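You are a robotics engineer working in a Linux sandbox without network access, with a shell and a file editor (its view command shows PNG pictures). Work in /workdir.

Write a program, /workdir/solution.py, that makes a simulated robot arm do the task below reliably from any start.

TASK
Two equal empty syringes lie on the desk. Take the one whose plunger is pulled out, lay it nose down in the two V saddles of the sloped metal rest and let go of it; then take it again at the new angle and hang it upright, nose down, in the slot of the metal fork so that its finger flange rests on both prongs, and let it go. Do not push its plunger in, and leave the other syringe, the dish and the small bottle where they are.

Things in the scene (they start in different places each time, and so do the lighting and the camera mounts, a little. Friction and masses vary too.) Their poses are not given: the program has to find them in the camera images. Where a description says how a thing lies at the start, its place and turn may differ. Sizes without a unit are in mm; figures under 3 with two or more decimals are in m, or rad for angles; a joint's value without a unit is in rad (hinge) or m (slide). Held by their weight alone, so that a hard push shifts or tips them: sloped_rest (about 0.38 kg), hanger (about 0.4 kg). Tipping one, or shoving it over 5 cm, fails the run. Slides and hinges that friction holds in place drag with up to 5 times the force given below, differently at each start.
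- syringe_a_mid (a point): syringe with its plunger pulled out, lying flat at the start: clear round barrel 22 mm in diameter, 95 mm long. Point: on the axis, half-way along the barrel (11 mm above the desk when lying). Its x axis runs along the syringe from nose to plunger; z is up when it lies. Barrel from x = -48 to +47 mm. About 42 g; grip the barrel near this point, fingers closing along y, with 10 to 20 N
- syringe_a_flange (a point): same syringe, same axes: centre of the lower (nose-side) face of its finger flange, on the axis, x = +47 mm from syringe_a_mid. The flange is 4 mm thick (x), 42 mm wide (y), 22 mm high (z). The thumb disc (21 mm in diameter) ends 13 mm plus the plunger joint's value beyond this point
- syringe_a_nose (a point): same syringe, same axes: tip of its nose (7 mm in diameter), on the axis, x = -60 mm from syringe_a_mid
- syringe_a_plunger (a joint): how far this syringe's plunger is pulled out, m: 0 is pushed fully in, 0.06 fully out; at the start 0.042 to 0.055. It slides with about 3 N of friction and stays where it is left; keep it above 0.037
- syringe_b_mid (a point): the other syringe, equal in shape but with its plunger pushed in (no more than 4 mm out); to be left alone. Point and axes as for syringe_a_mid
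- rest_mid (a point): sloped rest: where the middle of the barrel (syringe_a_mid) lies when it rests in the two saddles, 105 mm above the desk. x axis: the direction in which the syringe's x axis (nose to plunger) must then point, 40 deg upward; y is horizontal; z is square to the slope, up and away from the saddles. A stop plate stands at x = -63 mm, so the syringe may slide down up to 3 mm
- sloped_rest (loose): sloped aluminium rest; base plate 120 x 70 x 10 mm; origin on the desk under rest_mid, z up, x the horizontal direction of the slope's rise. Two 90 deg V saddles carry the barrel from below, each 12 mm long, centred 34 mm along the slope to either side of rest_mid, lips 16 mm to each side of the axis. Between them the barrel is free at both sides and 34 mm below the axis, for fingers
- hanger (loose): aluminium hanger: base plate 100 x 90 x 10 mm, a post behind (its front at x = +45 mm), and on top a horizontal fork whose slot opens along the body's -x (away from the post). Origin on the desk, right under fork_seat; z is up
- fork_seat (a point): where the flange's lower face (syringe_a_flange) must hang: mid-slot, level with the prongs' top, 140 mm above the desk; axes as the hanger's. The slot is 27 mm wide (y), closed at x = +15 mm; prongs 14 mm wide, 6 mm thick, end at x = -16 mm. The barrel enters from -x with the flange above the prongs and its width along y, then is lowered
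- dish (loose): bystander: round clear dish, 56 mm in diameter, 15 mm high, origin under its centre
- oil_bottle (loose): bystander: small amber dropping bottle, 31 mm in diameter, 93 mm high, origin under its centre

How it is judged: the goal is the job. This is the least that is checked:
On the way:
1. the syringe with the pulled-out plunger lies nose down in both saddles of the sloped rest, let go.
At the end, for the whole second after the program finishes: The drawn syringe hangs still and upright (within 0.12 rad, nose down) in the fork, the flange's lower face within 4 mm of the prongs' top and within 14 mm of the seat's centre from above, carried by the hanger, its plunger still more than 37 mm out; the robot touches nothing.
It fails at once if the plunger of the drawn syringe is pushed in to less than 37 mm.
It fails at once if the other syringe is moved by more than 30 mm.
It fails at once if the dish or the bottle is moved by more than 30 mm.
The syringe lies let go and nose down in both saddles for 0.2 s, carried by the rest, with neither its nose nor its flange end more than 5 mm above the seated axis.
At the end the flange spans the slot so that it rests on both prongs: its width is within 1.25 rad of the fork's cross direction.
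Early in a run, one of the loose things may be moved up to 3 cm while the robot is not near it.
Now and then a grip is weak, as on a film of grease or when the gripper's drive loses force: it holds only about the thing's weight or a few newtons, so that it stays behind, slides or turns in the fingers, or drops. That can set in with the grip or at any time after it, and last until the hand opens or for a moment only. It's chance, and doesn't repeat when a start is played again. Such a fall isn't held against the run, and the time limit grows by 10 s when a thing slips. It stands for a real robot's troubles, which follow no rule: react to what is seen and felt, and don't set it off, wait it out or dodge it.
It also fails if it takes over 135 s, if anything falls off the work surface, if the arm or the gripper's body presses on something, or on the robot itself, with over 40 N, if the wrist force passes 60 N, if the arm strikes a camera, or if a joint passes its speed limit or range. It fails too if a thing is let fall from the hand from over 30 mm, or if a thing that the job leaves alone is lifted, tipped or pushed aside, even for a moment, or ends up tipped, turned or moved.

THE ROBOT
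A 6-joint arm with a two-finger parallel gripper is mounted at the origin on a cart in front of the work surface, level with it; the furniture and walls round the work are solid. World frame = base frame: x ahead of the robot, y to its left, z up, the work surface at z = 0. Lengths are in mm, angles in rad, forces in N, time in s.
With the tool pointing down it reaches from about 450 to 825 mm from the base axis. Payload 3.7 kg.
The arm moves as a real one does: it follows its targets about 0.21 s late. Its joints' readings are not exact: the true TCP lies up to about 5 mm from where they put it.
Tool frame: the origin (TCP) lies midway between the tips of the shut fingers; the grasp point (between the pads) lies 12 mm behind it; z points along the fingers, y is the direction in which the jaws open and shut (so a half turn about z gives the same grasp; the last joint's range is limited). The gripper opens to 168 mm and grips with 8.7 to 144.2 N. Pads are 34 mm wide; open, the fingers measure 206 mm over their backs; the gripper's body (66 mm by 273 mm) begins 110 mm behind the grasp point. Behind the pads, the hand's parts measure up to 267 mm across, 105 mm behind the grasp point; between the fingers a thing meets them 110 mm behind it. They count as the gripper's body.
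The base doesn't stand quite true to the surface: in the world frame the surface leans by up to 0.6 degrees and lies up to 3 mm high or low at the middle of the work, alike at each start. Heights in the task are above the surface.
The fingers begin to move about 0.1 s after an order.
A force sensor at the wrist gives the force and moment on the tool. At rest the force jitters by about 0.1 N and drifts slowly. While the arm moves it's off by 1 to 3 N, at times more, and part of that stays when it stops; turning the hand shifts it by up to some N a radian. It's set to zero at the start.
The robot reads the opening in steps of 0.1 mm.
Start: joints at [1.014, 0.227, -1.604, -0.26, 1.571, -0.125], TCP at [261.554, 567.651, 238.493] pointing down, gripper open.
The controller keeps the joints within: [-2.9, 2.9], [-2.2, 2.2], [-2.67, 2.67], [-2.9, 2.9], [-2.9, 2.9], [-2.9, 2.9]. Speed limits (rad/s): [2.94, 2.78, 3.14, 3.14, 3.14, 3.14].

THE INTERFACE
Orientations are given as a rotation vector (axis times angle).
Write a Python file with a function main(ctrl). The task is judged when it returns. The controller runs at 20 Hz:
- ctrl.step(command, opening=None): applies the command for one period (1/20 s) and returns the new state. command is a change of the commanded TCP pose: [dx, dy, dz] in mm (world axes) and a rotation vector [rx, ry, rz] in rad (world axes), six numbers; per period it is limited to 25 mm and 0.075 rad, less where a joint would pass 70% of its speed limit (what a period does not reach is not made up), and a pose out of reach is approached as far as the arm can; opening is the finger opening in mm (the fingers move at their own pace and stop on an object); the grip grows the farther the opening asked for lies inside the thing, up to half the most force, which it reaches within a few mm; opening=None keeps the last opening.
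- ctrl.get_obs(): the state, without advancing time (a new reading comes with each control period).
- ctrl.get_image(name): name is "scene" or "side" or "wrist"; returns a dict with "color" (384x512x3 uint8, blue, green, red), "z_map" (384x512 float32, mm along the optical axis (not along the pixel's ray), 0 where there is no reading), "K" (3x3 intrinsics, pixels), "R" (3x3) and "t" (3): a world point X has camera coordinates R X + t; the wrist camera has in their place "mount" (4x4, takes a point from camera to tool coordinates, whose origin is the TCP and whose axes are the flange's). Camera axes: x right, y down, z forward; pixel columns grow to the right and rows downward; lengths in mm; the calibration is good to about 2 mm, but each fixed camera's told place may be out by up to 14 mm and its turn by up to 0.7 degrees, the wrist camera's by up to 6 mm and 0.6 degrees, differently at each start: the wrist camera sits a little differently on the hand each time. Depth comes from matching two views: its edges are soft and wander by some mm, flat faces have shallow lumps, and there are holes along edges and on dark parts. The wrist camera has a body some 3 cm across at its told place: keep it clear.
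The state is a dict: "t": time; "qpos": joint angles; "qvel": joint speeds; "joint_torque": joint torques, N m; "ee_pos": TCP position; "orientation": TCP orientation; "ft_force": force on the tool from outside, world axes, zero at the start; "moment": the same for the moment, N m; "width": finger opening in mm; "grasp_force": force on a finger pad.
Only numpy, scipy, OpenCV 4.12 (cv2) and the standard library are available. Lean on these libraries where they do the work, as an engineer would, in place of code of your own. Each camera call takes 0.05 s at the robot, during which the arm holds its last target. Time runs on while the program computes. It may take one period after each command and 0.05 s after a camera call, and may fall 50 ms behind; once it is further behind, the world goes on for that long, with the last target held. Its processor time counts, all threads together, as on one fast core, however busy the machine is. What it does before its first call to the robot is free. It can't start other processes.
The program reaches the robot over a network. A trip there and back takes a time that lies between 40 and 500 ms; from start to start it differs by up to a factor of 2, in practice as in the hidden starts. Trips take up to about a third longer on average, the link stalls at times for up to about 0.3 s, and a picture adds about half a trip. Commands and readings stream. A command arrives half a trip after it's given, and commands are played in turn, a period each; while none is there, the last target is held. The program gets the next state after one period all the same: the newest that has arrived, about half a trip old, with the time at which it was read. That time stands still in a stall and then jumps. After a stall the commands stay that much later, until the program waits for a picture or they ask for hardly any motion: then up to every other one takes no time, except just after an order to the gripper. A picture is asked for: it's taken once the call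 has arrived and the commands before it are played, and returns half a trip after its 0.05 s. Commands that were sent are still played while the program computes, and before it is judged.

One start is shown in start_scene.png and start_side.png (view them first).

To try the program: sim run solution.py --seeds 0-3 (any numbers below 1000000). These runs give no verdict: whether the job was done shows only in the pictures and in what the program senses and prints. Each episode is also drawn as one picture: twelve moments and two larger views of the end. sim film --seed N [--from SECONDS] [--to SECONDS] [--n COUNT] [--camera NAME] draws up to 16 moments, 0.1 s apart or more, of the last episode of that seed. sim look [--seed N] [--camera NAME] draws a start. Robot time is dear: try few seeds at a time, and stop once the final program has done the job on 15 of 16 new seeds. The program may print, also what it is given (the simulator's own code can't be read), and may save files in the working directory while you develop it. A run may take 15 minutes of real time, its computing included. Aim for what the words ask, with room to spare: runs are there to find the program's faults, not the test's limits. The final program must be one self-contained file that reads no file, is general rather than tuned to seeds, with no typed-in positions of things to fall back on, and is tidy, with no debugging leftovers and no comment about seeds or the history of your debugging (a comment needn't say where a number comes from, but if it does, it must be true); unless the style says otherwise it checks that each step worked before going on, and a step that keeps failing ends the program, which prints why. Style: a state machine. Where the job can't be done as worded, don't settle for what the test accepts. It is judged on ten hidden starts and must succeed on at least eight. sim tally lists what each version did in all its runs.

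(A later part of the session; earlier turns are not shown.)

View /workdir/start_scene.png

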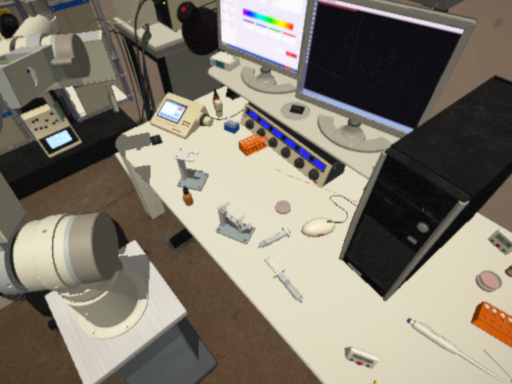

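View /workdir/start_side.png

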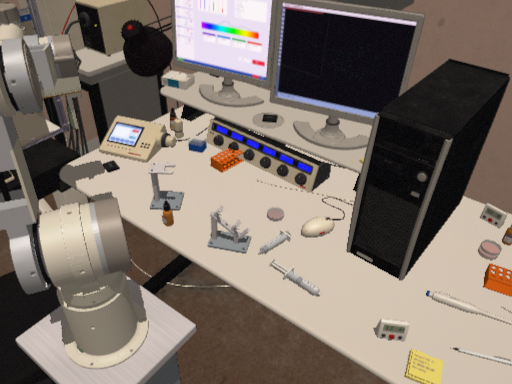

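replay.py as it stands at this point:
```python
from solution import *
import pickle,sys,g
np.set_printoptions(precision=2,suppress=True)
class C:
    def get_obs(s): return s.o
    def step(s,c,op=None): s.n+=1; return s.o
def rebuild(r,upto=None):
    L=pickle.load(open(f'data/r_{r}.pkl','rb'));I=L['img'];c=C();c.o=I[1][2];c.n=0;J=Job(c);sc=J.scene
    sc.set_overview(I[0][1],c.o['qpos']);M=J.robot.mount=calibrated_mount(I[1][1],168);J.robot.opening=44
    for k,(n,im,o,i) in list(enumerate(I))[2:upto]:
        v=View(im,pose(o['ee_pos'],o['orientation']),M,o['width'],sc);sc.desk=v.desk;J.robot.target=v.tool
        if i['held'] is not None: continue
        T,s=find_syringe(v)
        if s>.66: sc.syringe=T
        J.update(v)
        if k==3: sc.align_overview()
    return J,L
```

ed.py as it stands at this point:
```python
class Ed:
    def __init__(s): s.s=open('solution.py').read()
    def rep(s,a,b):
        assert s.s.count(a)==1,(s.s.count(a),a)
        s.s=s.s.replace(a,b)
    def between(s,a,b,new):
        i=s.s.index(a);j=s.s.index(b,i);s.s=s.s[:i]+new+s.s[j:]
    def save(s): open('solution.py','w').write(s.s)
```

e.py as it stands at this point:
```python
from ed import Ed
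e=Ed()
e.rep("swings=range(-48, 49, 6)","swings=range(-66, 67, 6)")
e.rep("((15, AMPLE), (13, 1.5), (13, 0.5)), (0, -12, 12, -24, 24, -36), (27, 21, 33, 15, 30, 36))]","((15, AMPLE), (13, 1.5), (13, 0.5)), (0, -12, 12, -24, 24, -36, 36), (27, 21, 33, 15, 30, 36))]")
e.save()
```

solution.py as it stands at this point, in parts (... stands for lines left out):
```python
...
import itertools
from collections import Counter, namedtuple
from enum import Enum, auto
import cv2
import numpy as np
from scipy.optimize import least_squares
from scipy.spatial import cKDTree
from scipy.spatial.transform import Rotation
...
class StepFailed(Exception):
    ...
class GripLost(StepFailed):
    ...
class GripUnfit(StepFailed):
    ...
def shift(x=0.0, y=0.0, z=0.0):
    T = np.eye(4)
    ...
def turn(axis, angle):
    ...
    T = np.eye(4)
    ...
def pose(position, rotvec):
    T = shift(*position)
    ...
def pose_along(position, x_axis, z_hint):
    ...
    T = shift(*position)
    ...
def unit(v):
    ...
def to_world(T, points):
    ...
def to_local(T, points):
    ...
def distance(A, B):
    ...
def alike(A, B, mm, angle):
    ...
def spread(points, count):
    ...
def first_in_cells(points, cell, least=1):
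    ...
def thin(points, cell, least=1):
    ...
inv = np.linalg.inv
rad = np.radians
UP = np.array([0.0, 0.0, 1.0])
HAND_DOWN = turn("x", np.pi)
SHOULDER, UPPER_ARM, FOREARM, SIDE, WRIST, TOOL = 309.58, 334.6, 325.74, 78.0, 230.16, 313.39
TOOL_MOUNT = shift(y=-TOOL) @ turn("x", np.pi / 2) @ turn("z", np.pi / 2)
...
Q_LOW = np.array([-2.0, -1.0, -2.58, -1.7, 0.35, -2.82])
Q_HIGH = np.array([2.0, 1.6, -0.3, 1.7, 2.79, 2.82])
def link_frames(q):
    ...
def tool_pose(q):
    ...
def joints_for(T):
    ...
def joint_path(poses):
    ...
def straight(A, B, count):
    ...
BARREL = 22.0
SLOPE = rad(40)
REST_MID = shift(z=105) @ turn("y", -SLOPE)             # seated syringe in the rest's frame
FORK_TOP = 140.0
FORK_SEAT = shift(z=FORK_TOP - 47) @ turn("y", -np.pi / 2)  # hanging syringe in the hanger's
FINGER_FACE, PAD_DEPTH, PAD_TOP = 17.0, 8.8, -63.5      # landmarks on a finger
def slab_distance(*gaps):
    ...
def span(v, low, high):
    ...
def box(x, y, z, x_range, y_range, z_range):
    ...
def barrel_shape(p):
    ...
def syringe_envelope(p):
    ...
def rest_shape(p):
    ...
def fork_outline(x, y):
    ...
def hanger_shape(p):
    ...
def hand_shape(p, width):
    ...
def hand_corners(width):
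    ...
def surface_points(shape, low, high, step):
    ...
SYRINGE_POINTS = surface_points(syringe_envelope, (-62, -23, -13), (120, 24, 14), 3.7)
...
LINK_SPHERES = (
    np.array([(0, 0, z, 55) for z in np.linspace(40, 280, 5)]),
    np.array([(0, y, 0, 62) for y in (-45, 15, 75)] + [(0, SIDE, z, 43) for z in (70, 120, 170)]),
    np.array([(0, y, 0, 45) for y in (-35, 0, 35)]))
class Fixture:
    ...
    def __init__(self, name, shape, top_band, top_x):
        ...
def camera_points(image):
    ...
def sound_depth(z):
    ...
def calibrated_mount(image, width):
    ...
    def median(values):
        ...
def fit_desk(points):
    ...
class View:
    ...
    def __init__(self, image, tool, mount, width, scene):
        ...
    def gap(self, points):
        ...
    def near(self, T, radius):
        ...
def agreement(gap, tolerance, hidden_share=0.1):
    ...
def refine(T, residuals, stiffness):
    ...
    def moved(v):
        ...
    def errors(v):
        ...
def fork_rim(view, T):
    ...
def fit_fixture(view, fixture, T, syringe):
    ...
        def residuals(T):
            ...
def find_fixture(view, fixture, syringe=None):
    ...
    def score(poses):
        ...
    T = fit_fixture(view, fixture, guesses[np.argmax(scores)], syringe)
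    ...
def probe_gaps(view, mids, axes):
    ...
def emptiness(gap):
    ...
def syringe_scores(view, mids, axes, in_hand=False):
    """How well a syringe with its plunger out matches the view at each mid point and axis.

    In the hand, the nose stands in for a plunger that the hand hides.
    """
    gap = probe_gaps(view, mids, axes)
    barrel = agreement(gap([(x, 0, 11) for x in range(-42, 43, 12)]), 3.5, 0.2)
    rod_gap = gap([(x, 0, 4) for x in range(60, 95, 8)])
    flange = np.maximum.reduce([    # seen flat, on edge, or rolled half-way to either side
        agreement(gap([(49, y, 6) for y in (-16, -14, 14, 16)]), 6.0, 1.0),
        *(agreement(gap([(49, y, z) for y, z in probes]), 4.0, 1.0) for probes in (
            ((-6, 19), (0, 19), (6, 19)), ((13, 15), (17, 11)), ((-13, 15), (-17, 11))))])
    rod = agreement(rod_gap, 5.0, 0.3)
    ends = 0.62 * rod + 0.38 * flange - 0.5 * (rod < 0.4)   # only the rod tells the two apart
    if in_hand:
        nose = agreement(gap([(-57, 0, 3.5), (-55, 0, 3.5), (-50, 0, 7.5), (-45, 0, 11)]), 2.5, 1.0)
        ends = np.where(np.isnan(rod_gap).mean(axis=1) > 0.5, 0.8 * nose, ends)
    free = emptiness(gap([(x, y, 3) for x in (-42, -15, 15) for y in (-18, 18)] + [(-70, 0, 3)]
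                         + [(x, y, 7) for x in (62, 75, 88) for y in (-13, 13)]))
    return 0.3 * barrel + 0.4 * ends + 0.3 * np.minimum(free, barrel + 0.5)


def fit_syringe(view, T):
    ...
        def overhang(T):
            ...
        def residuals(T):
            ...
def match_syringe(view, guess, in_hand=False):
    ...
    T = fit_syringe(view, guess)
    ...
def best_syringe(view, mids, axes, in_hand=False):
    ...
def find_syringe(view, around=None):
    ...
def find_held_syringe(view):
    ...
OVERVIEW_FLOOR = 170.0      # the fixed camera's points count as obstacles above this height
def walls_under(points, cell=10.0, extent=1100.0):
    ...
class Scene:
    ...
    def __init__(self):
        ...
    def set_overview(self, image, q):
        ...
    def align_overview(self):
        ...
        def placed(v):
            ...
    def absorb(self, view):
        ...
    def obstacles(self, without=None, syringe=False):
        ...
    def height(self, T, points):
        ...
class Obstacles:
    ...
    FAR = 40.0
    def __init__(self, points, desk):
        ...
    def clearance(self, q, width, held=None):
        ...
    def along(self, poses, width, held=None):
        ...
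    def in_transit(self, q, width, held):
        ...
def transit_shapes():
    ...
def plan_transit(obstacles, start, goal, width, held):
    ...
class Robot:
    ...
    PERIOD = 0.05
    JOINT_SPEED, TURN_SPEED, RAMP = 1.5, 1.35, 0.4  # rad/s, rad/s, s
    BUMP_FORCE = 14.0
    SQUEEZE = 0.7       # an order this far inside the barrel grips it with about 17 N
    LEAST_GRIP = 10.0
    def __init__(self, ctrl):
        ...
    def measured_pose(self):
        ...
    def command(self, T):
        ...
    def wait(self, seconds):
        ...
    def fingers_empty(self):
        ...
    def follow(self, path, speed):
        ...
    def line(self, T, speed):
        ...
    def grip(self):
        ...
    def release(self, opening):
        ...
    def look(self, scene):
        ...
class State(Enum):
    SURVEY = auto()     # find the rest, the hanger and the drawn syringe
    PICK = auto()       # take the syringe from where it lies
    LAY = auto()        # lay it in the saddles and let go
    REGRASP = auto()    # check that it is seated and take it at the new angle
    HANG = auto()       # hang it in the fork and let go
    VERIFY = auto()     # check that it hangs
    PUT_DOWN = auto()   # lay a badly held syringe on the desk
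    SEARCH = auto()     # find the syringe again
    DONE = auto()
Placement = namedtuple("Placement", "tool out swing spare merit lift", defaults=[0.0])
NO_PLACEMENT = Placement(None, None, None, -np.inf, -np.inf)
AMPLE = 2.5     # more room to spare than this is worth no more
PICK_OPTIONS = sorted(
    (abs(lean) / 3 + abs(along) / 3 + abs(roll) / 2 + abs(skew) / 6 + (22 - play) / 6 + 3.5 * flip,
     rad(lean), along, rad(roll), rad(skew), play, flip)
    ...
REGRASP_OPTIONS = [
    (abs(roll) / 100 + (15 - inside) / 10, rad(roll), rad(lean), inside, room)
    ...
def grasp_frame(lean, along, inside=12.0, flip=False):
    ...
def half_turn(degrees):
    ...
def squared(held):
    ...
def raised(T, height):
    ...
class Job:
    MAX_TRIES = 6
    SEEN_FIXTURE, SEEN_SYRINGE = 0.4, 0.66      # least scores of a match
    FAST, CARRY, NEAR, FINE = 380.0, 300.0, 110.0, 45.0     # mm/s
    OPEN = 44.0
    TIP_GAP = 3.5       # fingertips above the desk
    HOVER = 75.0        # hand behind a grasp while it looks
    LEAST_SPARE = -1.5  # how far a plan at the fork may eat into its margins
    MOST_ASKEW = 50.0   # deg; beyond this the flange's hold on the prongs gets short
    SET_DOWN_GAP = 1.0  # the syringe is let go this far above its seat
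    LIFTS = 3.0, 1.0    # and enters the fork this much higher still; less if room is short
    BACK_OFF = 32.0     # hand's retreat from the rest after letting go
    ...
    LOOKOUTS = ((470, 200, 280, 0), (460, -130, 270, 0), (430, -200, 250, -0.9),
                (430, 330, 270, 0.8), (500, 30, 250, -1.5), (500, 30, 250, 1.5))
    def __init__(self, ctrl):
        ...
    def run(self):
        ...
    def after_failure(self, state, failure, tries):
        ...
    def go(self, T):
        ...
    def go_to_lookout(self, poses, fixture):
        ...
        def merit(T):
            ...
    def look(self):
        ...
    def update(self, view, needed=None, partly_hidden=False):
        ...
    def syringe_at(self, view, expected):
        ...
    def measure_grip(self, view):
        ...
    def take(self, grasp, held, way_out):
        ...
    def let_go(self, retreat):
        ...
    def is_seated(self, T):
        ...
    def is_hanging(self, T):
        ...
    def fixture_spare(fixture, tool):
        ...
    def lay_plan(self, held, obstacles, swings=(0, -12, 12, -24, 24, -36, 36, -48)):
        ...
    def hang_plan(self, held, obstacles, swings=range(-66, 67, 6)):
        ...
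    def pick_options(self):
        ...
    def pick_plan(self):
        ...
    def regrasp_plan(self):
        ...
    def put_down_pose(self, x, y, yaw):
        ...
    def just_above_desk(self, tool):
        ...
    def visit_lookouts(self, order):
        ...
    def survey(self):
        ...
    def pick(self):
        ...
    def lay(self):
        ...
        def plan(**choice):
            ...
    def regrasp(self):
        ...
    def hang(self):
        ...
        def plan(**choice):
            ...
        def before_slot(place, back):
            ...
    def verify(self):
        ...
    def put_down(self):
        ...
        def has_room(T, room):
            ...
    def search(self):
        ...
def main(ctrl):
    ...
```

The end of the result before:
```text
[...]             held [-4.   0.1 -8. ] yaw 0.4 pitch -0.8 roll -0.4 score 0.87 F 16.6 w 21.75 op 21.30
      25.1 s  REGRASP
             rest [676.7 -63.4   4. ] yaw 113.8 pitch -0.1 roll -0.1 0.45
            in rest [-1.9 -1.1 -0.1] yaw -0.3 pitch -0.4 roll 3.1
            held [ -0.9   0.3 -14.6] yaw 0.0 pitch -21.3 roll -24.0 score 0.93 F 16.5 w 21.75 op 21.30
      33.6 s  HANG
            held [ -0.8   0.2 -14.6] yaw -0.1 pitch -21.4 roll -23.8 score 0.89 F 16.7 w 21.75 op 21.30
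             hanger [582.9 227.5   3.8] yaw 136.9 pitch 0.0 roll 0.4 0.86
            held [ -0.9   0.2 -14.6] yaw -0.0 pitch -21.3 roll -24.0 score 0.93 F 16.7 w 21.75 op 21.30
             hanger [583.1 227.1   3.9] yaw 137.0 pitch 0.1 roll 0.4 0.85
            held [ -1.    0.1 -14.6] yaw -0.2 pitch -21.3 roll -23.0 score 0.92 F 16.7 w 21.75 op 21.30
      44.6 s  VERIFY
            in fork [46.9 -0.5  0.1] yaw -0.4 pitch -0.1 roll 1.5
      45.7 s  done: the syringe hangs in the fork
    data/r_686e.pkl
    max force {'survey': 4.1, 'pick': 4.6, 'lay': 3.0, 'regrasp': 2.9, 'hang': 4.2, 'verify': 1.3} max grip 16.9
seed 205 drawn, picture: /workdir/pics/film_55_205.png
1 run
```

```bash
cd /workdir && awk 'length>105{print FILENAME": "FNR": "length}' solution.py; md5sum solution.py; sim run solution.py --seeds 300-303 2>&1 | grep -v "s  \(SURVEY\|PICK\|LAY\|REGRASP\|HANG\|VERIFY\)$"
```

```text
c4d4057e9fd0cc40e9643d4674abe571  solution.py
seed 300: ran (47.84 s, 2.22 s of it while the program computed)
  peaks (forces smoothed over 0.04 s; joint_speed as a share of its limit): {'wrist_N': 3.58, 'joint_speed': 0.45}
  printed:
      46.4 s  done: the syringe hangs in the fork
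seed 301: ran (51.29 s, 1.67 s of it while the program computed)
  peaks (forces smoothed over 0.04 s; joint_speed as a share of its limit): {'wrist_N': 3.16, 'joint_speed': 0.43}
  printed:
      49.8 s  done: the syringe hangs in the fork
seed 302: ran (46.65 s, 2.75 s of it while the program computed)
  peaks (forces smoothed over 0.04 s; joint_speed as a share of its limit): {'wrist_N': 4.59, 'joint_speed': 0.47}
  printed:
      45.2 s  done: the syringe hangs in the fork
seed 303: ran (61.98 s, 2.52 s of it while the program computed)
  peaks (forces smoothed over 0.04 s; joint_speed as a share of its limit): {'wrist_N': 3.45, 'joint_speed': 0.47}
  printed:
      60.5 s  done: the syringe hangs in the fork
seed 300 drawn, picture: /workdir/pics/film_59_300.png
seed 301 drawn, picture: /workdir/pics/film_59_301.png
seed 302 drawn, picture: /workdir/pics/film_59_302.png
seed 303 drawn, picture: /workdir/pics/film_59_303.png
4 run
```

```bash
cd /workdir && sim run solution.py --seeds 304-307 2>&1 | tee o1.txt | grep -v "s  \(SURVEY\|PICK\|LAY\|REGRASP\|HANG\|VERIFY\)$"
```

View /workdir/pics/film_59_303.png

```text
seed 304: ran (48.17 s, 1.88 s of it while the program computed)
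  peaks (forces smoothed over 0.04 s; joint_speed as a share of its limit): {'wrist_N': 3.6, 'joint_speed': 0.47}
  printed:
      46.7 s  done: the syringe hangs in the fork
seed 305: ran (43.08 s, 1.23 s of it while the program computed)
  peaks (forces smoothed over 0.04 s; joint_speed as a share of its limit): {'wrist_N': 4.12, 'joint_speed': 0.44}
  printed:
      41.6 s  done: the syringe hangs in the fork
seed 306: ran (49.97 s, 1.38 s of it while the program computed)
  peaks (forces smoothed over 0.04 s; joint_speed as a share of its limit): {'wrist_N': 3.35, 'joint_speed': 0.46}
  printed:
      48.5 s  done: the syringe hangs in the fork
seed 307: ran (51.05 s, 3.75 s of it while the program computed)
  peaks (forces smoothed over 0.04 s; joint_speed as a share of its limit): {'wrist_N': 3.91, 'joint_speed': 0.47}
  printed:
       1.6 s  SURVEY: the fingers are not seen well enough to calibrate the camera
      49.5 s  done: the syringe hangs in the fork
seed 304 drawn, picture: /workdir/pics/film_63_304.png
seed 305 drawn, picture: /workdir/pics/film_63_305.png
seed 306 drawn, picture: /workdir/pics/film_63_306.png
seed 307 drawn, picture: /workdir/pics/film_63_307.png
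4 run
```

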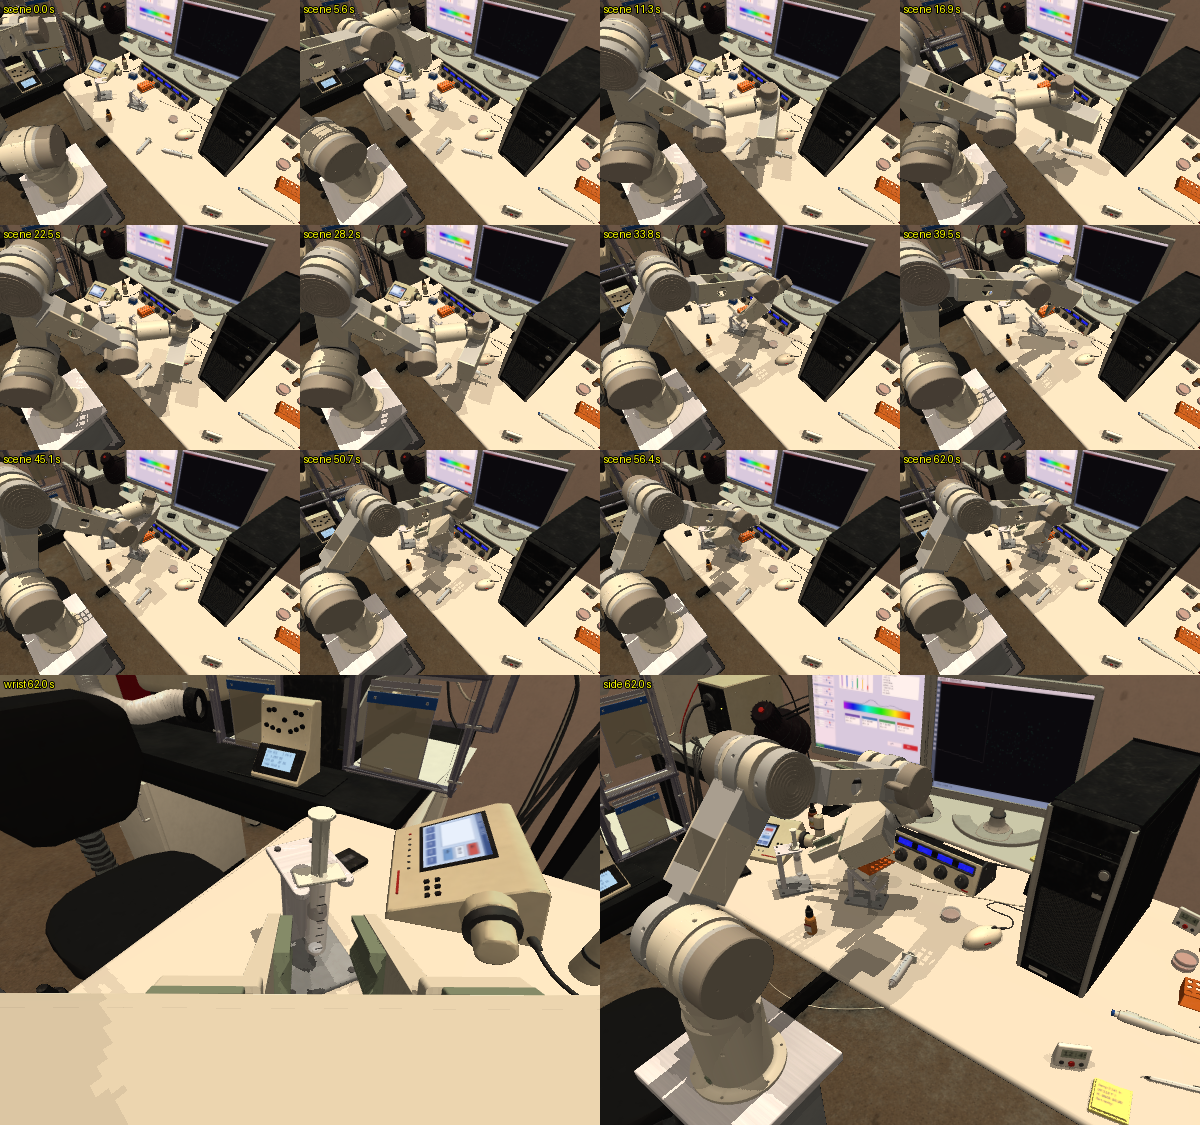

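```bash
cd /workdir && cat > cap.py <<'E'
import pickle, numpy as np
def main(ctrl):
    out=[]
    for k in range(5):
        for _ in range(3): o=ctrl.step(np.zeros(6))
        out.append((ctrl.get_image('wrist'),ctrl.get_obs()))
    pickle.dump(out,open('data/cap307.pkl','wb'))
E
sim run cap.py --seeds 307 | head -3; cat > t20.py <<'E'
from replay import *
import glob
def cal(image,width):
    z = image["z_map"]
    seen = to_world(image["mount"], camera_points(image)[sound_depth(z) & (z < 260)])
    offset = np.zeros(3);N=[]
    def median(v):
        N.append(len(v));return np.median(v) if len(v) else 0
    for slack in (8.0, 3.0, 2.0):
        x, y, z = (seen + offset).T
        dx = FINGER_FACE - median(x[(np.abs(np.abs(y) - width / 2 - 12) < 4) & (np.abs(z + 45) < 30)])
        behind_face = x + dx < FINGER_FACE - 2.5
        shank = behind_face & (np.abs(z + 83) < 10)
        dy = -(median(y[shank & (y > 0)]) + median(y[shank & (y < 0)])) / 2
        on_pad = behind_face & (x + dx > 3) & (np.abs(np.abs(y + dy) - width / 2 - 5.5) < 1.7)
        offset += dx, dy, PAD_TOP - median(z[on_pad & (np.abs(z - PAD_TOP) < slack)])
    return offset,N
for im,o in pickle.load(open('data/cap307.pkl','rb')):print(*cal(im,o['width']))
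print();last=[]
for p in glob.glob('data/r_*.pkl'):
    n,im,o,i=pickle.load(open(p,'rb'))['img'][1];r=cal(im,o['width'])
    if all(np.abs(r[0]-l).max()>.4 for l in last):print(p,*r);last.append(r[0])
E
python3 t20.py
```

```text
seed 307: ran (5.19 s)
  peaks (forces smoothed over 0.04 s; joint_speed as a share of its limit): {'wrist_N': 0.03, 'joint_speed': 0.0}
seed 307 drawn, picture: /workdir/pics/film_64_307.png
[-2.6  -5.78 -2.51] [1865, 8, 20, 196, 1483, 304, 270, 177, 1530, 290, 266, 172]
[-2.71 -5.76 -2.63] [1919, 12, 27, 213, 1519, 304, 267, 177, 1537, 297, 263, 174]
[-2.65 -5.81 -2.58] [1881, 9, 16, 201, 1505, 303, 258, 171, 1547, 299, 253, 168]
[-2.69 -5.72 -2.51] [1901, 10, 21, 208, 1493, 311, 276, 163, 1541, 296, 258, 158]
[-2.51 -5.78 -2.4 ] [1897, 11, 20, 206, 1485, 299, 272, 178, 1557, 287, 251, 173]

data/r_08a0.pkl [ 2.72 -1.1   0.45] [1517, 514, 386, 177, 1750, 487, 369, 168, 1752, 485, 368, 167]
data/r_34b4.pkl [ 3.6  -1.62  1.03] [1431, 514, 431, 176, 1771, 470, 396, 161, 1795, 462, 390, 160]
data/r_0e49.pkl [ 3.66 -0.51  4.07] [1431, 668, 451, 169, 1803, 561, 390, 171, 1805, 560, 390, 170]
data/r_98e3.pkl [-0.27  0.07  1.87] [1521, 460, 355, 176, 1666, 419, 324, 174, 1667, 418, 324, 173]
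data/r_5846.pkl [3.05 1.37 3.3 ] [1184, 610, 451, 181, 1798, 526, 392, 183, 1798, 526, 392, 181]
data/r_9cf9.pkl [-4.48 -1.09 -2.57] [1255, 250, 165, 174, 1352, 301, 203, 171, 1357, 300, 203, 171]
data/r_44c5.pkl [1.82 2.35 1.08] [1243, 527, 358, 176, 1721, 480, 310, 172, 1726, 480, 309, 172]
data/r_71cc.pkl [ 0.15 -2.68  2.19] [1436, 537, 364, 183, 1801, 504, 341, 177, 1801, 506, 343, 177]
data/r_2b0d.pkl [-1.51 -4.76  0.8 ] [1640, 111, 97, 275, 1443, 400, 314, 185, 1475, 387, 311, 183]
data/r_2709.pkl [-0.78  0.14  2.48] [1394, 504, 405, 200, 1583, 448, 365, 195, 1584, 445, 364, 191]
data/r_da9f.pkl [ 1.76  3.5  -0.48] [1389, 448, 301, 173, 1714, 475, 329, 171, 1713, 474, 330, 169]
data/r_ac36.pkl [ 3.44  4.09 -3.26] [1416, 139, 137, 173, 1540, 376, 341, 167, 1577, 366, 335, 168]
data/r_7d3c.pkl [-3.32  1.36  3.47] [1140, 544, 346, 193, 1658, 464, 279, 184, 1658, 465, 279, 181]
data/r_26fc.pkl [-0.01 -2.21  0.75] [1419, 518, 351, 179, 1751, 486, 328, 173, 1753, 486, 328, 171]
data/r_bc98.pkl [ 4.47 -1.4  -2.19] [1423, 444, 269, 175, 1601, 478, 296, 172, 1602, 477, 295, 167]
data/r_037c.pkl [-4.51  3.41  1.73] [1272, 413, 279, 188, 1582, 384, 248, 177, 1581, 383, 248, 177]
data/r_7e5f.pkl [-1.92  0.79  3.36] [1164, 556, 408, 186, 1663, 459, 338, 177, 1652, 461, 337, 177]
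data/r_0f6b.pkl [-1.39  0.34 -4.64] [1481, 172, 161, 160, 1318, 264, 240, 163, 1314, 264, 240, 160]
data/r_cb89.pkl [0.28 1.9  1.14] [1161, 412, 335, 181, 1653, 394, 319, 176, 1656, 395, 319, 174]
data/r_e2a3.pkl [-1.05  5.87  4.  ] [1456, 85, 91, 323, 1463, 455, 386, 189, 1566, 426, 345, 185]
data/r_e46c.pkl [ 0.8  -1.59  3.62] [1339, 586, 443, 172, 1865, 473, 364, 167, 1868, 473, 363, 165]
```

```bash
cd /workdir && export OPENBLAS_NUM_THREADS=1; cp solution.py sol_c4d4.py; cat > e.py <<'E'
from ed import Ed
e=Ed()
e.rep('''camera_points(image)[sound_depth(z) & (z < 260)])
    offset = np.zeros(3)
''','''camera_points(image)[sound_depth(z) & (z < 260)])
''')
e.rep('''    for slack in (8.0, 3.0, 2.0):
''','''    # Roughly first, from the faces that the fingers turn to the camera; then by landmarks.
    x, y, z = seen[(np.abs(np.abs(seen[:, 1]) - width / 2 - 10) < 22) & (np.abs(seen[:, 2] + 45) < 25)].T
    face = x > median(x) - 2
    offset = np.array([FINGER_FACE - median(x[face]),
                       -(median(y[face & (y > 0)]) + median(y[face & (y < 0)])) / 2, 0])
    for slack in (8.0, 3.0, 2.0):
''')
e.save()
E
python3 e.py; cat > t21.py <<'E'
from replay import *
import glob,sol_c4d4 as O
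ims=[pickle.load(open('data/cap307.pkl','rb'))[0]]+[pickle.load(open(p,'rb'))['img'][1][1:3] for p in glob.glob('data/r_*.pkl')]
rng=np.random.default_rng(0)
for name,f in (('old',O.calibrated_mount),('new',calibrated_mount)):
  E=[];fails=0
  for im,o in ims:
    try:M=O.calibrated_mount(im,o['width'])
    except Exception:M=calibrated_mount(im,o['width'])
    for k in range(25):
        d=rng.uniform(-7,7,3) if k>8 else 7*np.array([(k&1)*2-1,(k&2)-1,(k&4)/2-1])
        try:E.append((f(dict(im,mount=shift(*d)@M),o['width'])-M)[:3,3])
        except Exception:fails+=1
  E=np.abs(E);print(name,len(E),fails,np.percentile(E,[50,99,100],axis=0))
E
python3 t21.py; awk 'length>105{print FILENAME": "FNR": "length}' solution.py
```

```text
old 580 170 [[0.   0.   0.  ]
 [0.06 0.01 0.13]
 [0.1  0.01 0.34]]
new 750 0 [[0.   0.   0.  ]
 [0.02 0.   0.  ]
 [0.02 0.   0.01]]
```

```bash
cd /workdir && md5sum solution.py; sim run solution.py --seeds 400-403 2>&1 | tee o1.txt | grep -v "s  \(SURVEY\|PICK\|LAY\|REGRASP\|HANG\|VERIFY\)$"
```

```text
aac103525e1da7b55a4001829920ab79  solution.py
seed 400: ran (44.73 s, 1.27 s of it while the program computed)
  peaks (forces smoothed over 0.04 s; joint_speed as a share of its limit): {'wrist_N': 3.68, 'joint_speed': 0.44}
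  printed:
      43.2 s  done: the syringe hangs in the fork
seed 401: ran (44.98 s, 1.48 s of it while the program computed)
  peaks (forces smoothed over 0.04 s; joint_speed as a share of its limit): {'wrist_N': 4.34, 'joint_speed': 0.46}
  printed:
      43.5 s  done: the syringe hangs in the fork
seed 402: ran (92.82 s, 8.78 s of it while the program computed)
  peaks (forces smoothed over 0.04 s; joint_speed as a share of its limit): {'wrist_N': 3.29, 'joint_speed': 0.47}
  printed:
      42.2 s  HANG: the syringe is in the hand, but loose or not well seen
      42.2 s  PUT_DOWN
      49.6 s  SEARCH
      91.3 s  done: the syringe hangs in the fork
seed 403: ran (47.36 s, 2.91 s of it while the program computed)
  peaks (forces smoothed over 0.04 s; joint_speed as a share of its limit): {'wrist_N': 4.63, 'joint_speed': 0.47}
  printed:
      45.9 s  done: the syringe hangs in the fork
seed 400 drawn, picture: /workdir/pics/film_68_400.png
seed 401 drawn, picture: /workdir/pics/film_68_401.png
seed 402 drawn, picture: /workdir/pics/film_68_402.png
seed 403 drawn, picture: /workdir/pics/film_68_403.png
4 run
```

```bash
cd /workdir && grep -A22 "seed 402: ran" o1.txt; sim film --seed 402 --from 32 --to 47 --n 16 --camera wrist
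```

View /workdir/pics/film_68_402.png

```text
seed 402: ran (92.82 s, 8.78 s of it while the program computed)
  peaks (forces smoothed over 0.04 s; joint_speed as a share of its limit): {'wrist_N': 3.29, 'joint_speed': 0.47}
  printed:
       0.0 s  SURVEY
       7.4 s  PICK
      16.1 s  LAY
      26.8 s  REGRASP
      37.3 s  HANG
      42.2 s  HANG: the syringe is in the hand, but loose or not well seen
      42.2 s  PUT_DOWN
      49.6 s  SEARCH
      50.8 s  PICK
      58.8 s  LAY
      67.8 s  REGRASP
      78.7 s  HANG
      90.1 s  VERIFY
      91.3 s  done: the syringe hangs in the fork
seed 403: ran (47.36 s, 2.91 s of it while the program computed)
  peaks (forces smoothed over 0.04 s; joint_speed as a share of its limit): {'wrist_N': 4.63, 'joint_speed': 0.47}
  printed:
       0.0 s  SURVEY
       6.9 s  PICK
      16.1 s  LAY
picture: /workdir/pics/part_0_402.png
```

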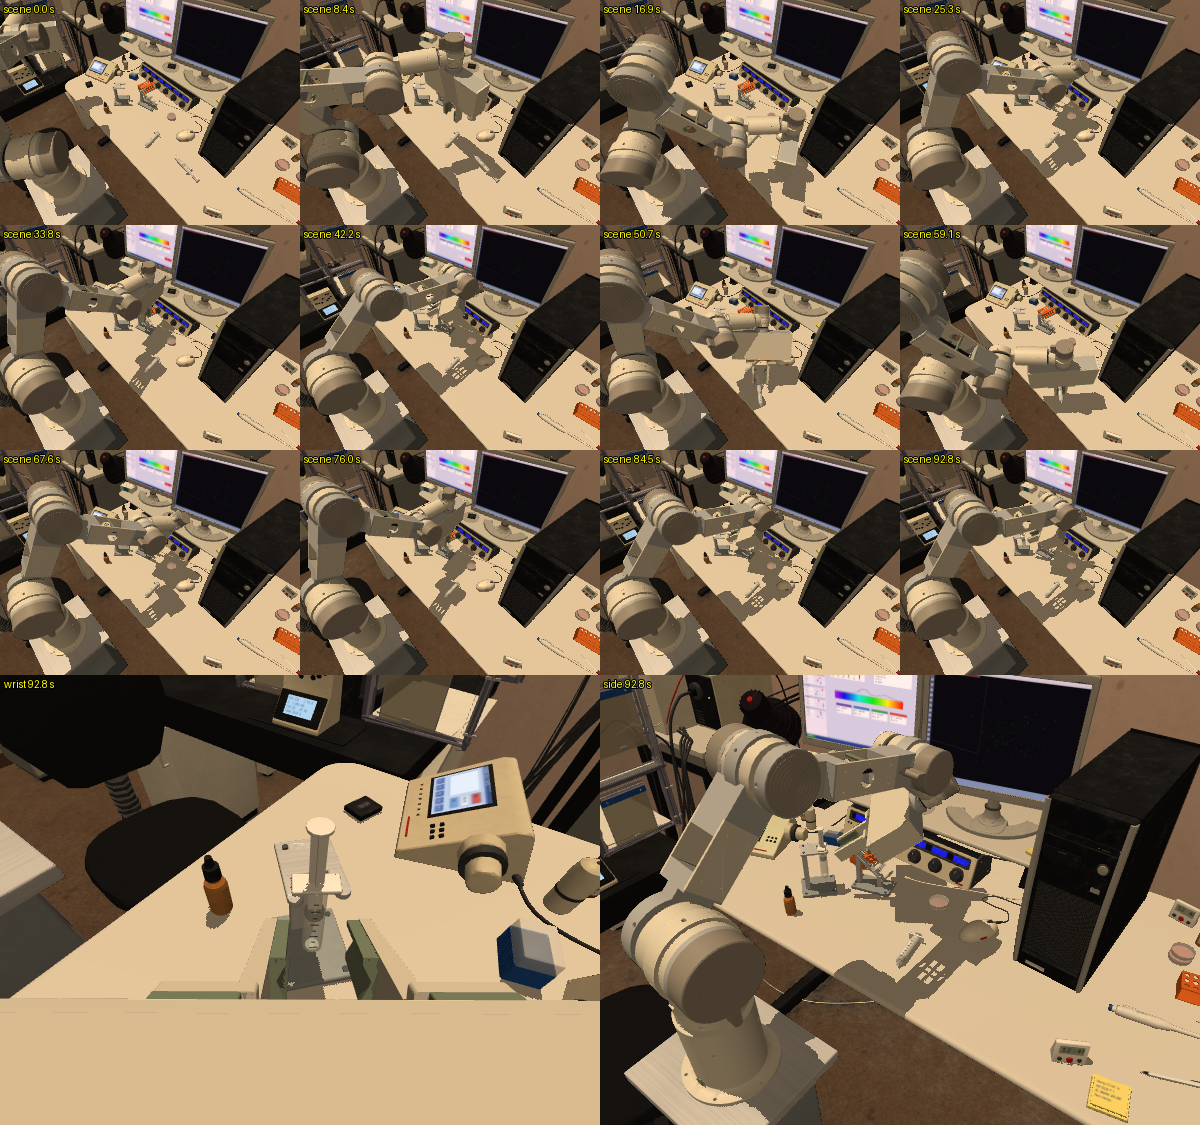

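View /workdir/pics/part_0_402.png

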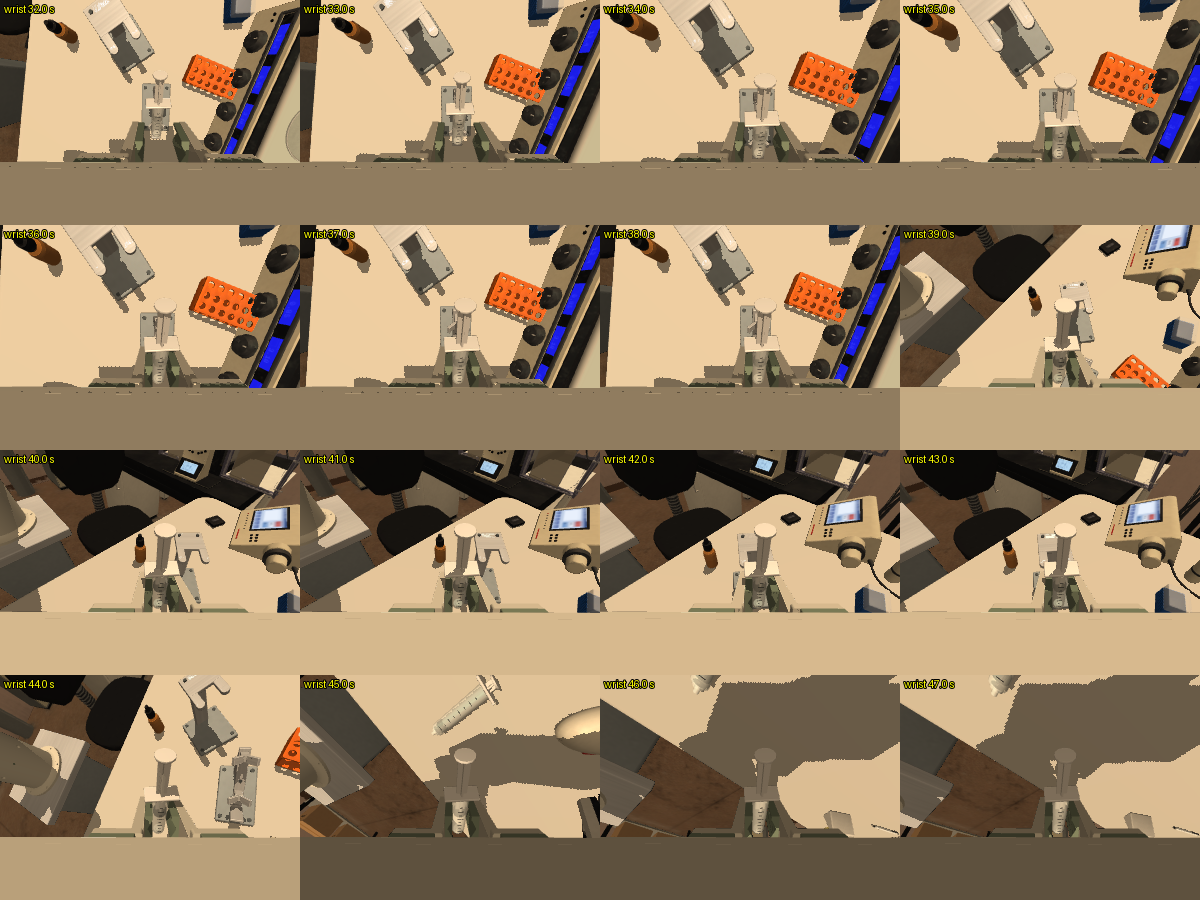

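```bash
cd /workdir && cat solution.py hooks.py > dev.py; sim run dev.py --seeds 402 2>&1 | tail -50
```

```text
seed 402: ran (52.38 s, 5.57 s of it while the program computed)
  peaks (forces smoothed over 0.04 s; joint_speed as a share of its limit): {'wrist_N': 3.23, 'joint_speed': 0.45}
  printed:
       0.0 s  SURVEY
       7.4 s  PICK
            held [-2.8 -0.3 -8. ] yaw 0.3 pitch -0.8 roll 0.1 score 0.88 F 16.6 w 21.75 op 21.30
      16.1 s  LAY
            held [-2.7 -0.1 -8. ] yaw -0.1 pitch -0.9 roll -0.1 score 0.92 F 16.6 w 21.75 op 21.30
             rest [649.8 130.    4.1] yaw 103.6 pitch 0.1 roll 0.2 0.75
            held [-2.8 -0.2 -8. ] yaw 0.4 pitch -0.9 roll -0.3 score 0.92 F 16.6 w 21.75 op 21.30
      26.9 s  REGRASP
             rest [649.2 130.7   3.8] yaw 103.0 pitch 0.1 roll 0.1 0.60
            in rest [-1.9 -0.7 -2.1] yaw 0.6 pitch 0.0 roll 2.4
            held [ -1.1  -0.2 -13.2] yaw 0.8 pitch -36.2 roll -3.1 score 0.88 F 16.2 w 21.61 op 21.30
      38.2 s  HANG
            held [ -1.2  -0.2 -13.2] yaw 0.8 pitch -36.2 roll -2.9 score 0.85 F 16.2 w 21.61 op 21.30
             hanger [558.7 249.    2.9] yaw 137.9 pitch 0.3 roll 0.3 0.89
            held [ -1.1  -0.3 -13.2] yaw 0.7 pitch -36.2 roll -3.1 score 0.86 F 16.2 w 21.61 op 21.30
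             hanger [559.  250.    3.3] yaw 137.4 pitch 0.2 roll 0.4 0.76
            held [ -1.2  -0.3 -13.3] yaw 0.9 pitch -36.1 roll -2.6 score 0.88 F 16.2 w 21.61 op 21.30
      49.5 s  VERIFY
            in fork [47.4 -0.1 -0.3] yaw -0.1 pitch 0.1 roll -2.5
      50.8 s  done: the syringe hangs in the fork
    data/r_c2da.pkl
    max force {'survey': 4.3, 'pick': 4.4, 'lay': 3.2, 'regrasp': 3.5, 'hang': 3.6, 'verify': 1.2} max grip 17.1
seed 402 drawn, picture: /workdir/pics/film_69_402.png
1 run
```

```bash
cd /workdir && export OPENBLAS_NUM_THREADS=1; cat > t22.py <<'E'
from replay import *
import glob
def comp(view,T):
    gap=probe_gaps(view,T[None,:3,3],T[None,:3,0])
    barrel = agreement(gap([(x, 0, 11) for x in range(-42, 43, 12)]), 3.5, 0.2)
    rod_gap = gap([(x, 0, 4) for x in range(60, 95, 8)])
    flange = np.maximum.reduce([agreement(gap([(49, y, 6) for y in (-16, -14, 14, 16)]), 6.0, 1.0),
        *(agreement(gap([(49, y, z) for y, z in probes]), 4.0, 1.0) for probes in (
            ((-6, 19), (0, 19), (6, 19)), ((13, 15), (17, 11)), ((-13, 15), (-17, 11))))])
    free = emptiness(gap([(x, y, 3) for x in (-42, -15, 15) for y in (-18, 18)] + [(-70, 0, 3)]+ [(x, y, 7) for x in (62, 75, 88) for y in (-13, 13)]))
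    return np.r_[barrel,agreement(rod_gap,5.,.3),flange,free],rod_gap[0].round(1),gap([(x, 0, 11) for x in range(-42, 43, 12)])[0].round(1)
rng=np.random.default_rng(0)
for r in ('c2da','2b0d','686e'):
  J,L=rebuild(r);sc=J.scene
  for k,(n,im,o,i) in enumerate(L['img']):
    if i['held'] is None or abs(i['held'][2,0])<.2:continue
    v=View(im,pose(o['ee_pos'],o['orientation']),J.robot.mount,o['width'],sc)
    T,s=match_syringe(v,v.tool@i['held'],True)
    S=[match_syringe(v,T@pose(rng.normal(0,.7,3),rng.normal(0,.015,3)),True)[1] for _ in range(15)]
    print(r,k,'%.2f min %.2f'%(s,min(S)),*comp(v,T))
E
python3 t22.py
```

```text
c2da 9 0.88 min 0.87 [0.94 0.65 0.9  1.  ] [-3.8 -2.7 -3.7 -3.  -2.1] [-0.2 -0.5  1.3 -0.2 -1.6  0.2  1.  -0.1]
c2da 10 0.80 min 0.79 [0.93 0.57 0.84 0.85] [-4.2 -4.8 -2.  -3.1 -2.9] [-1.   0.3 -1.1 -0.1 -1.3  0.2  1.7 -0. ]
c2da 11 0.86 min 0.85 [0.94 0.6  0.85 1.  ] [-4.  -3.6 -3.8 -3.3 -1.9] [-0.6 -0.2 -1.4 -0.1 -0.2  0.8  1.5 -0.6]
c2da 12 0.88 min 0.87 [0.92 0.69 0.88 1.  ] [-2.6 -2.9 -2.9 -3.2 -2.9] [ 1.6  0.1 -1.5  0.5 -1.6  0.7 -0.1 -0.5]
2b0d 9 0.82 min 0.82 [0.92 0.46 0.86 1.  ] [-4.8 -3.  -4.6 -3.5 -3.9] [-0.1 -1.2 -2.4  0.   0.  -0.7  0.7  0.5]
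2b0d 10 0.89 min 0.86 [0.95 0.66 0.93 1.  ] [-3.1 -2.8 -3.9 -2.  -3.2] [-0.1 -0.9 -0.2  0.8 -0.2 -0.7  1.   1.3]
2b0d 11 0.83 min 0.81 [0.87 0.57 0.86 1.  ] [-4.7 -3.6 -3.  -2.8 -3. ] [ 1.3 -1.7 -2.6 -0.5  1.3 -0.7 -0.2 -0.4]
2b0d 12 0.81 min 0.80 [0.92 0.62 0.83 0.85] [-3.5 -3.1 -4.3 -3.  -2.1] [-1.   0.5  1.2 -1.5  0.6  0.   1.1  1.1]
686e 9 0.93 min 0.93 [0.94 0.96 0.71 1.  ] [-1.2  1.7  0.4 -0.2  0.9] [ nan -1.4 -0.6 -0.1 -0.5  0.2 -0.4  0.6]
686e 10 0.89 min 0.89 [0.96 0.92 0.51 1.  ] [1.3 0.5 1.3 1.7 1.8] [ nan -0.8 -0.3 -0.2 -0.5  0.2 -0.3  0.1]
686e 11 0.93 min 0.91 [0.92 0.95 0.75 1.  ] [ 0.4  1.5  0.8 -0.   1.8] [ nan -0.3 -0.3  0.6 -0.2 -0.2  1.9 -0.6]
686e 12 0.92 min 0.92 [0.89 0.94 0.79 1.  ] [ 1.5 -0.3  1.5  1.1  1.5] [ nan -0.7 -1.8  1.3 -0.6 -1.1 -0.   0.1]
```

```bash
cd /workdir && export OPENBLAS_NUM_THREADS=1; cp solution.py sol_aac1.py; cat > e.py <<'E'
from ed import Ed
e=Ed()
e.rep('''    rod = agreement(rod_gap, 5.0, 0.3)
''','''    rib_gap = gap([(x, 0, 7) for x in range(60, 95, 8)])     # a rib may point at the camera
    rod = np.maximum(agreement(rod_gap, 5.0, 0.3), agreement(rib_gap, 5.0, 0.3))
''')
e.save()
E
python3 e.py; cat > t23.py <<'E'
from replay import *
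import glob,sol_aac1 as O
A=[];B=[];Cc=[]
for p in sorted(glob.glob('data/r_*.pkl'))[int(sys.argv[1])::4]:
  try:J,L=rebuild(p[7:11],5)
  except Exception:continue
  sc=J.scene
  for k,(n,im,o,i) in enumerate(L['img']):
    if k<2 or n!='wrist':continue
    v=View(im,pose(o['ee_pos'],o['orientation']),J.robot.mount,o['width'],sc)
    if i['held'] is not None:
        a,b=[f(v,v.tool@i['held'],True)[1] for f in (O.match_syringe,match_syringe)]
        if min(a,b)<.8:print('held',p,k,'%.2f %.2f'%(a,b))
    else:
        (Ta,a),(Tb,b)=O.find_syringe(v),find_syringe(v)
        if max(a,b)>.5 and (min(a,b)<.75 or distance(Ta,Tb)>2):print('find',p,k,'%.2f %.2f'%(a,b),round(distance(Ta,Tb),1))
        if k==len(L['img'])-1:print('last',p,'%.2f %.2f'%tuple(f(v,sc.hanger.pose@FORK_SEAT)[1] for f in (O.match_syringe,match_syringe)))
E
for i in 0 1 2 3; do python3 t23.py $i > x$i.txt & done; wait; cat x?.txt | sort
```

```text
find data/r_1e9b.pkl 2 0.27 0.53 39.2
find data/r_3fb3.pkl 2 0.29 0.56 33.6
find data/r_da9f.pkl 2 0.29 0.56 33.6
find data/r_e2a3.pkl 2 0.71 0.71 0.0
held data/r_08a0.pkl 6 -1.03 -1.03
held data/r_08a0.pkl 7 -1.05 -1.05
held data/r_0e49.pkl 10 -1.05 -1.05
held data/r_0e49.pkl 9 -1.05 -1.05
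held data/r_1e9b.pkl 7 -0.95 -0.95
held data/r_1e9b.pkl 8 -1.03 -1.03
held data/r_3fb3.pkl 7 -1.03 -1.03
held data/r_7d3c.pkl 12 0.53 0.53
held data/r_98e3.pkl 11 -0.97 -0.97
held data/r_98e3.pkl 12 -0.18 -0.18
held data/r_da9f.pkl 7 -1.03 -1.03
held data/r_da9f.pkl 8 -1.05 -1.05
held data/r_e2a3.pkl 10 0.62 0.62
last data/r_08a0.pkl -0.93 -0.93
last data/r_0e49.pkl 0.92 0.92
last data/r_0f6b.pkl 0.90 0.91
last data/r_1e9b.pkl -0.89 -0.89
last data/r_26fc.pkl 0.82 0.87
last data/r_2709.pkl 0.89 0.89
last data/r_2b0d.pkl 0.85 0.86
last data/r_34b4.pkl 0.90 0.92
last data/r_44c5.pkl 0.92 0.92
last data/r_49cb.pkl -0.85 -0.85
last data/r_4c6f.pkl 0.12 0.12
last data/r_5846.pkl -0.05 -0.05
last data/r_5c45.pkl 0.97 0.97
last data/r_686e.pkl 0.91 0.91
last data/r_7d3c.pkl 0.85 0.85
last data/r_7e5f.pkl 0.84 0.93
last data/r_98e3.pkl 0.93 0.93
last data/r_9cf9.pkl 0.90 0.90
last data/r_ac36.pkl -1.05 -1.05
last data/r_bc98.pkl 0.87 0.87
last data/r_c2da.pkl 0.86 0.89
last data/r_cb89.pkl 0.88 0.94
last data/r_da9f.pkl 0.91 0.91
last data/r_e2a3.pkl 0.94 0.94
last data/r_e46c.pkl 0.92 0.92
```

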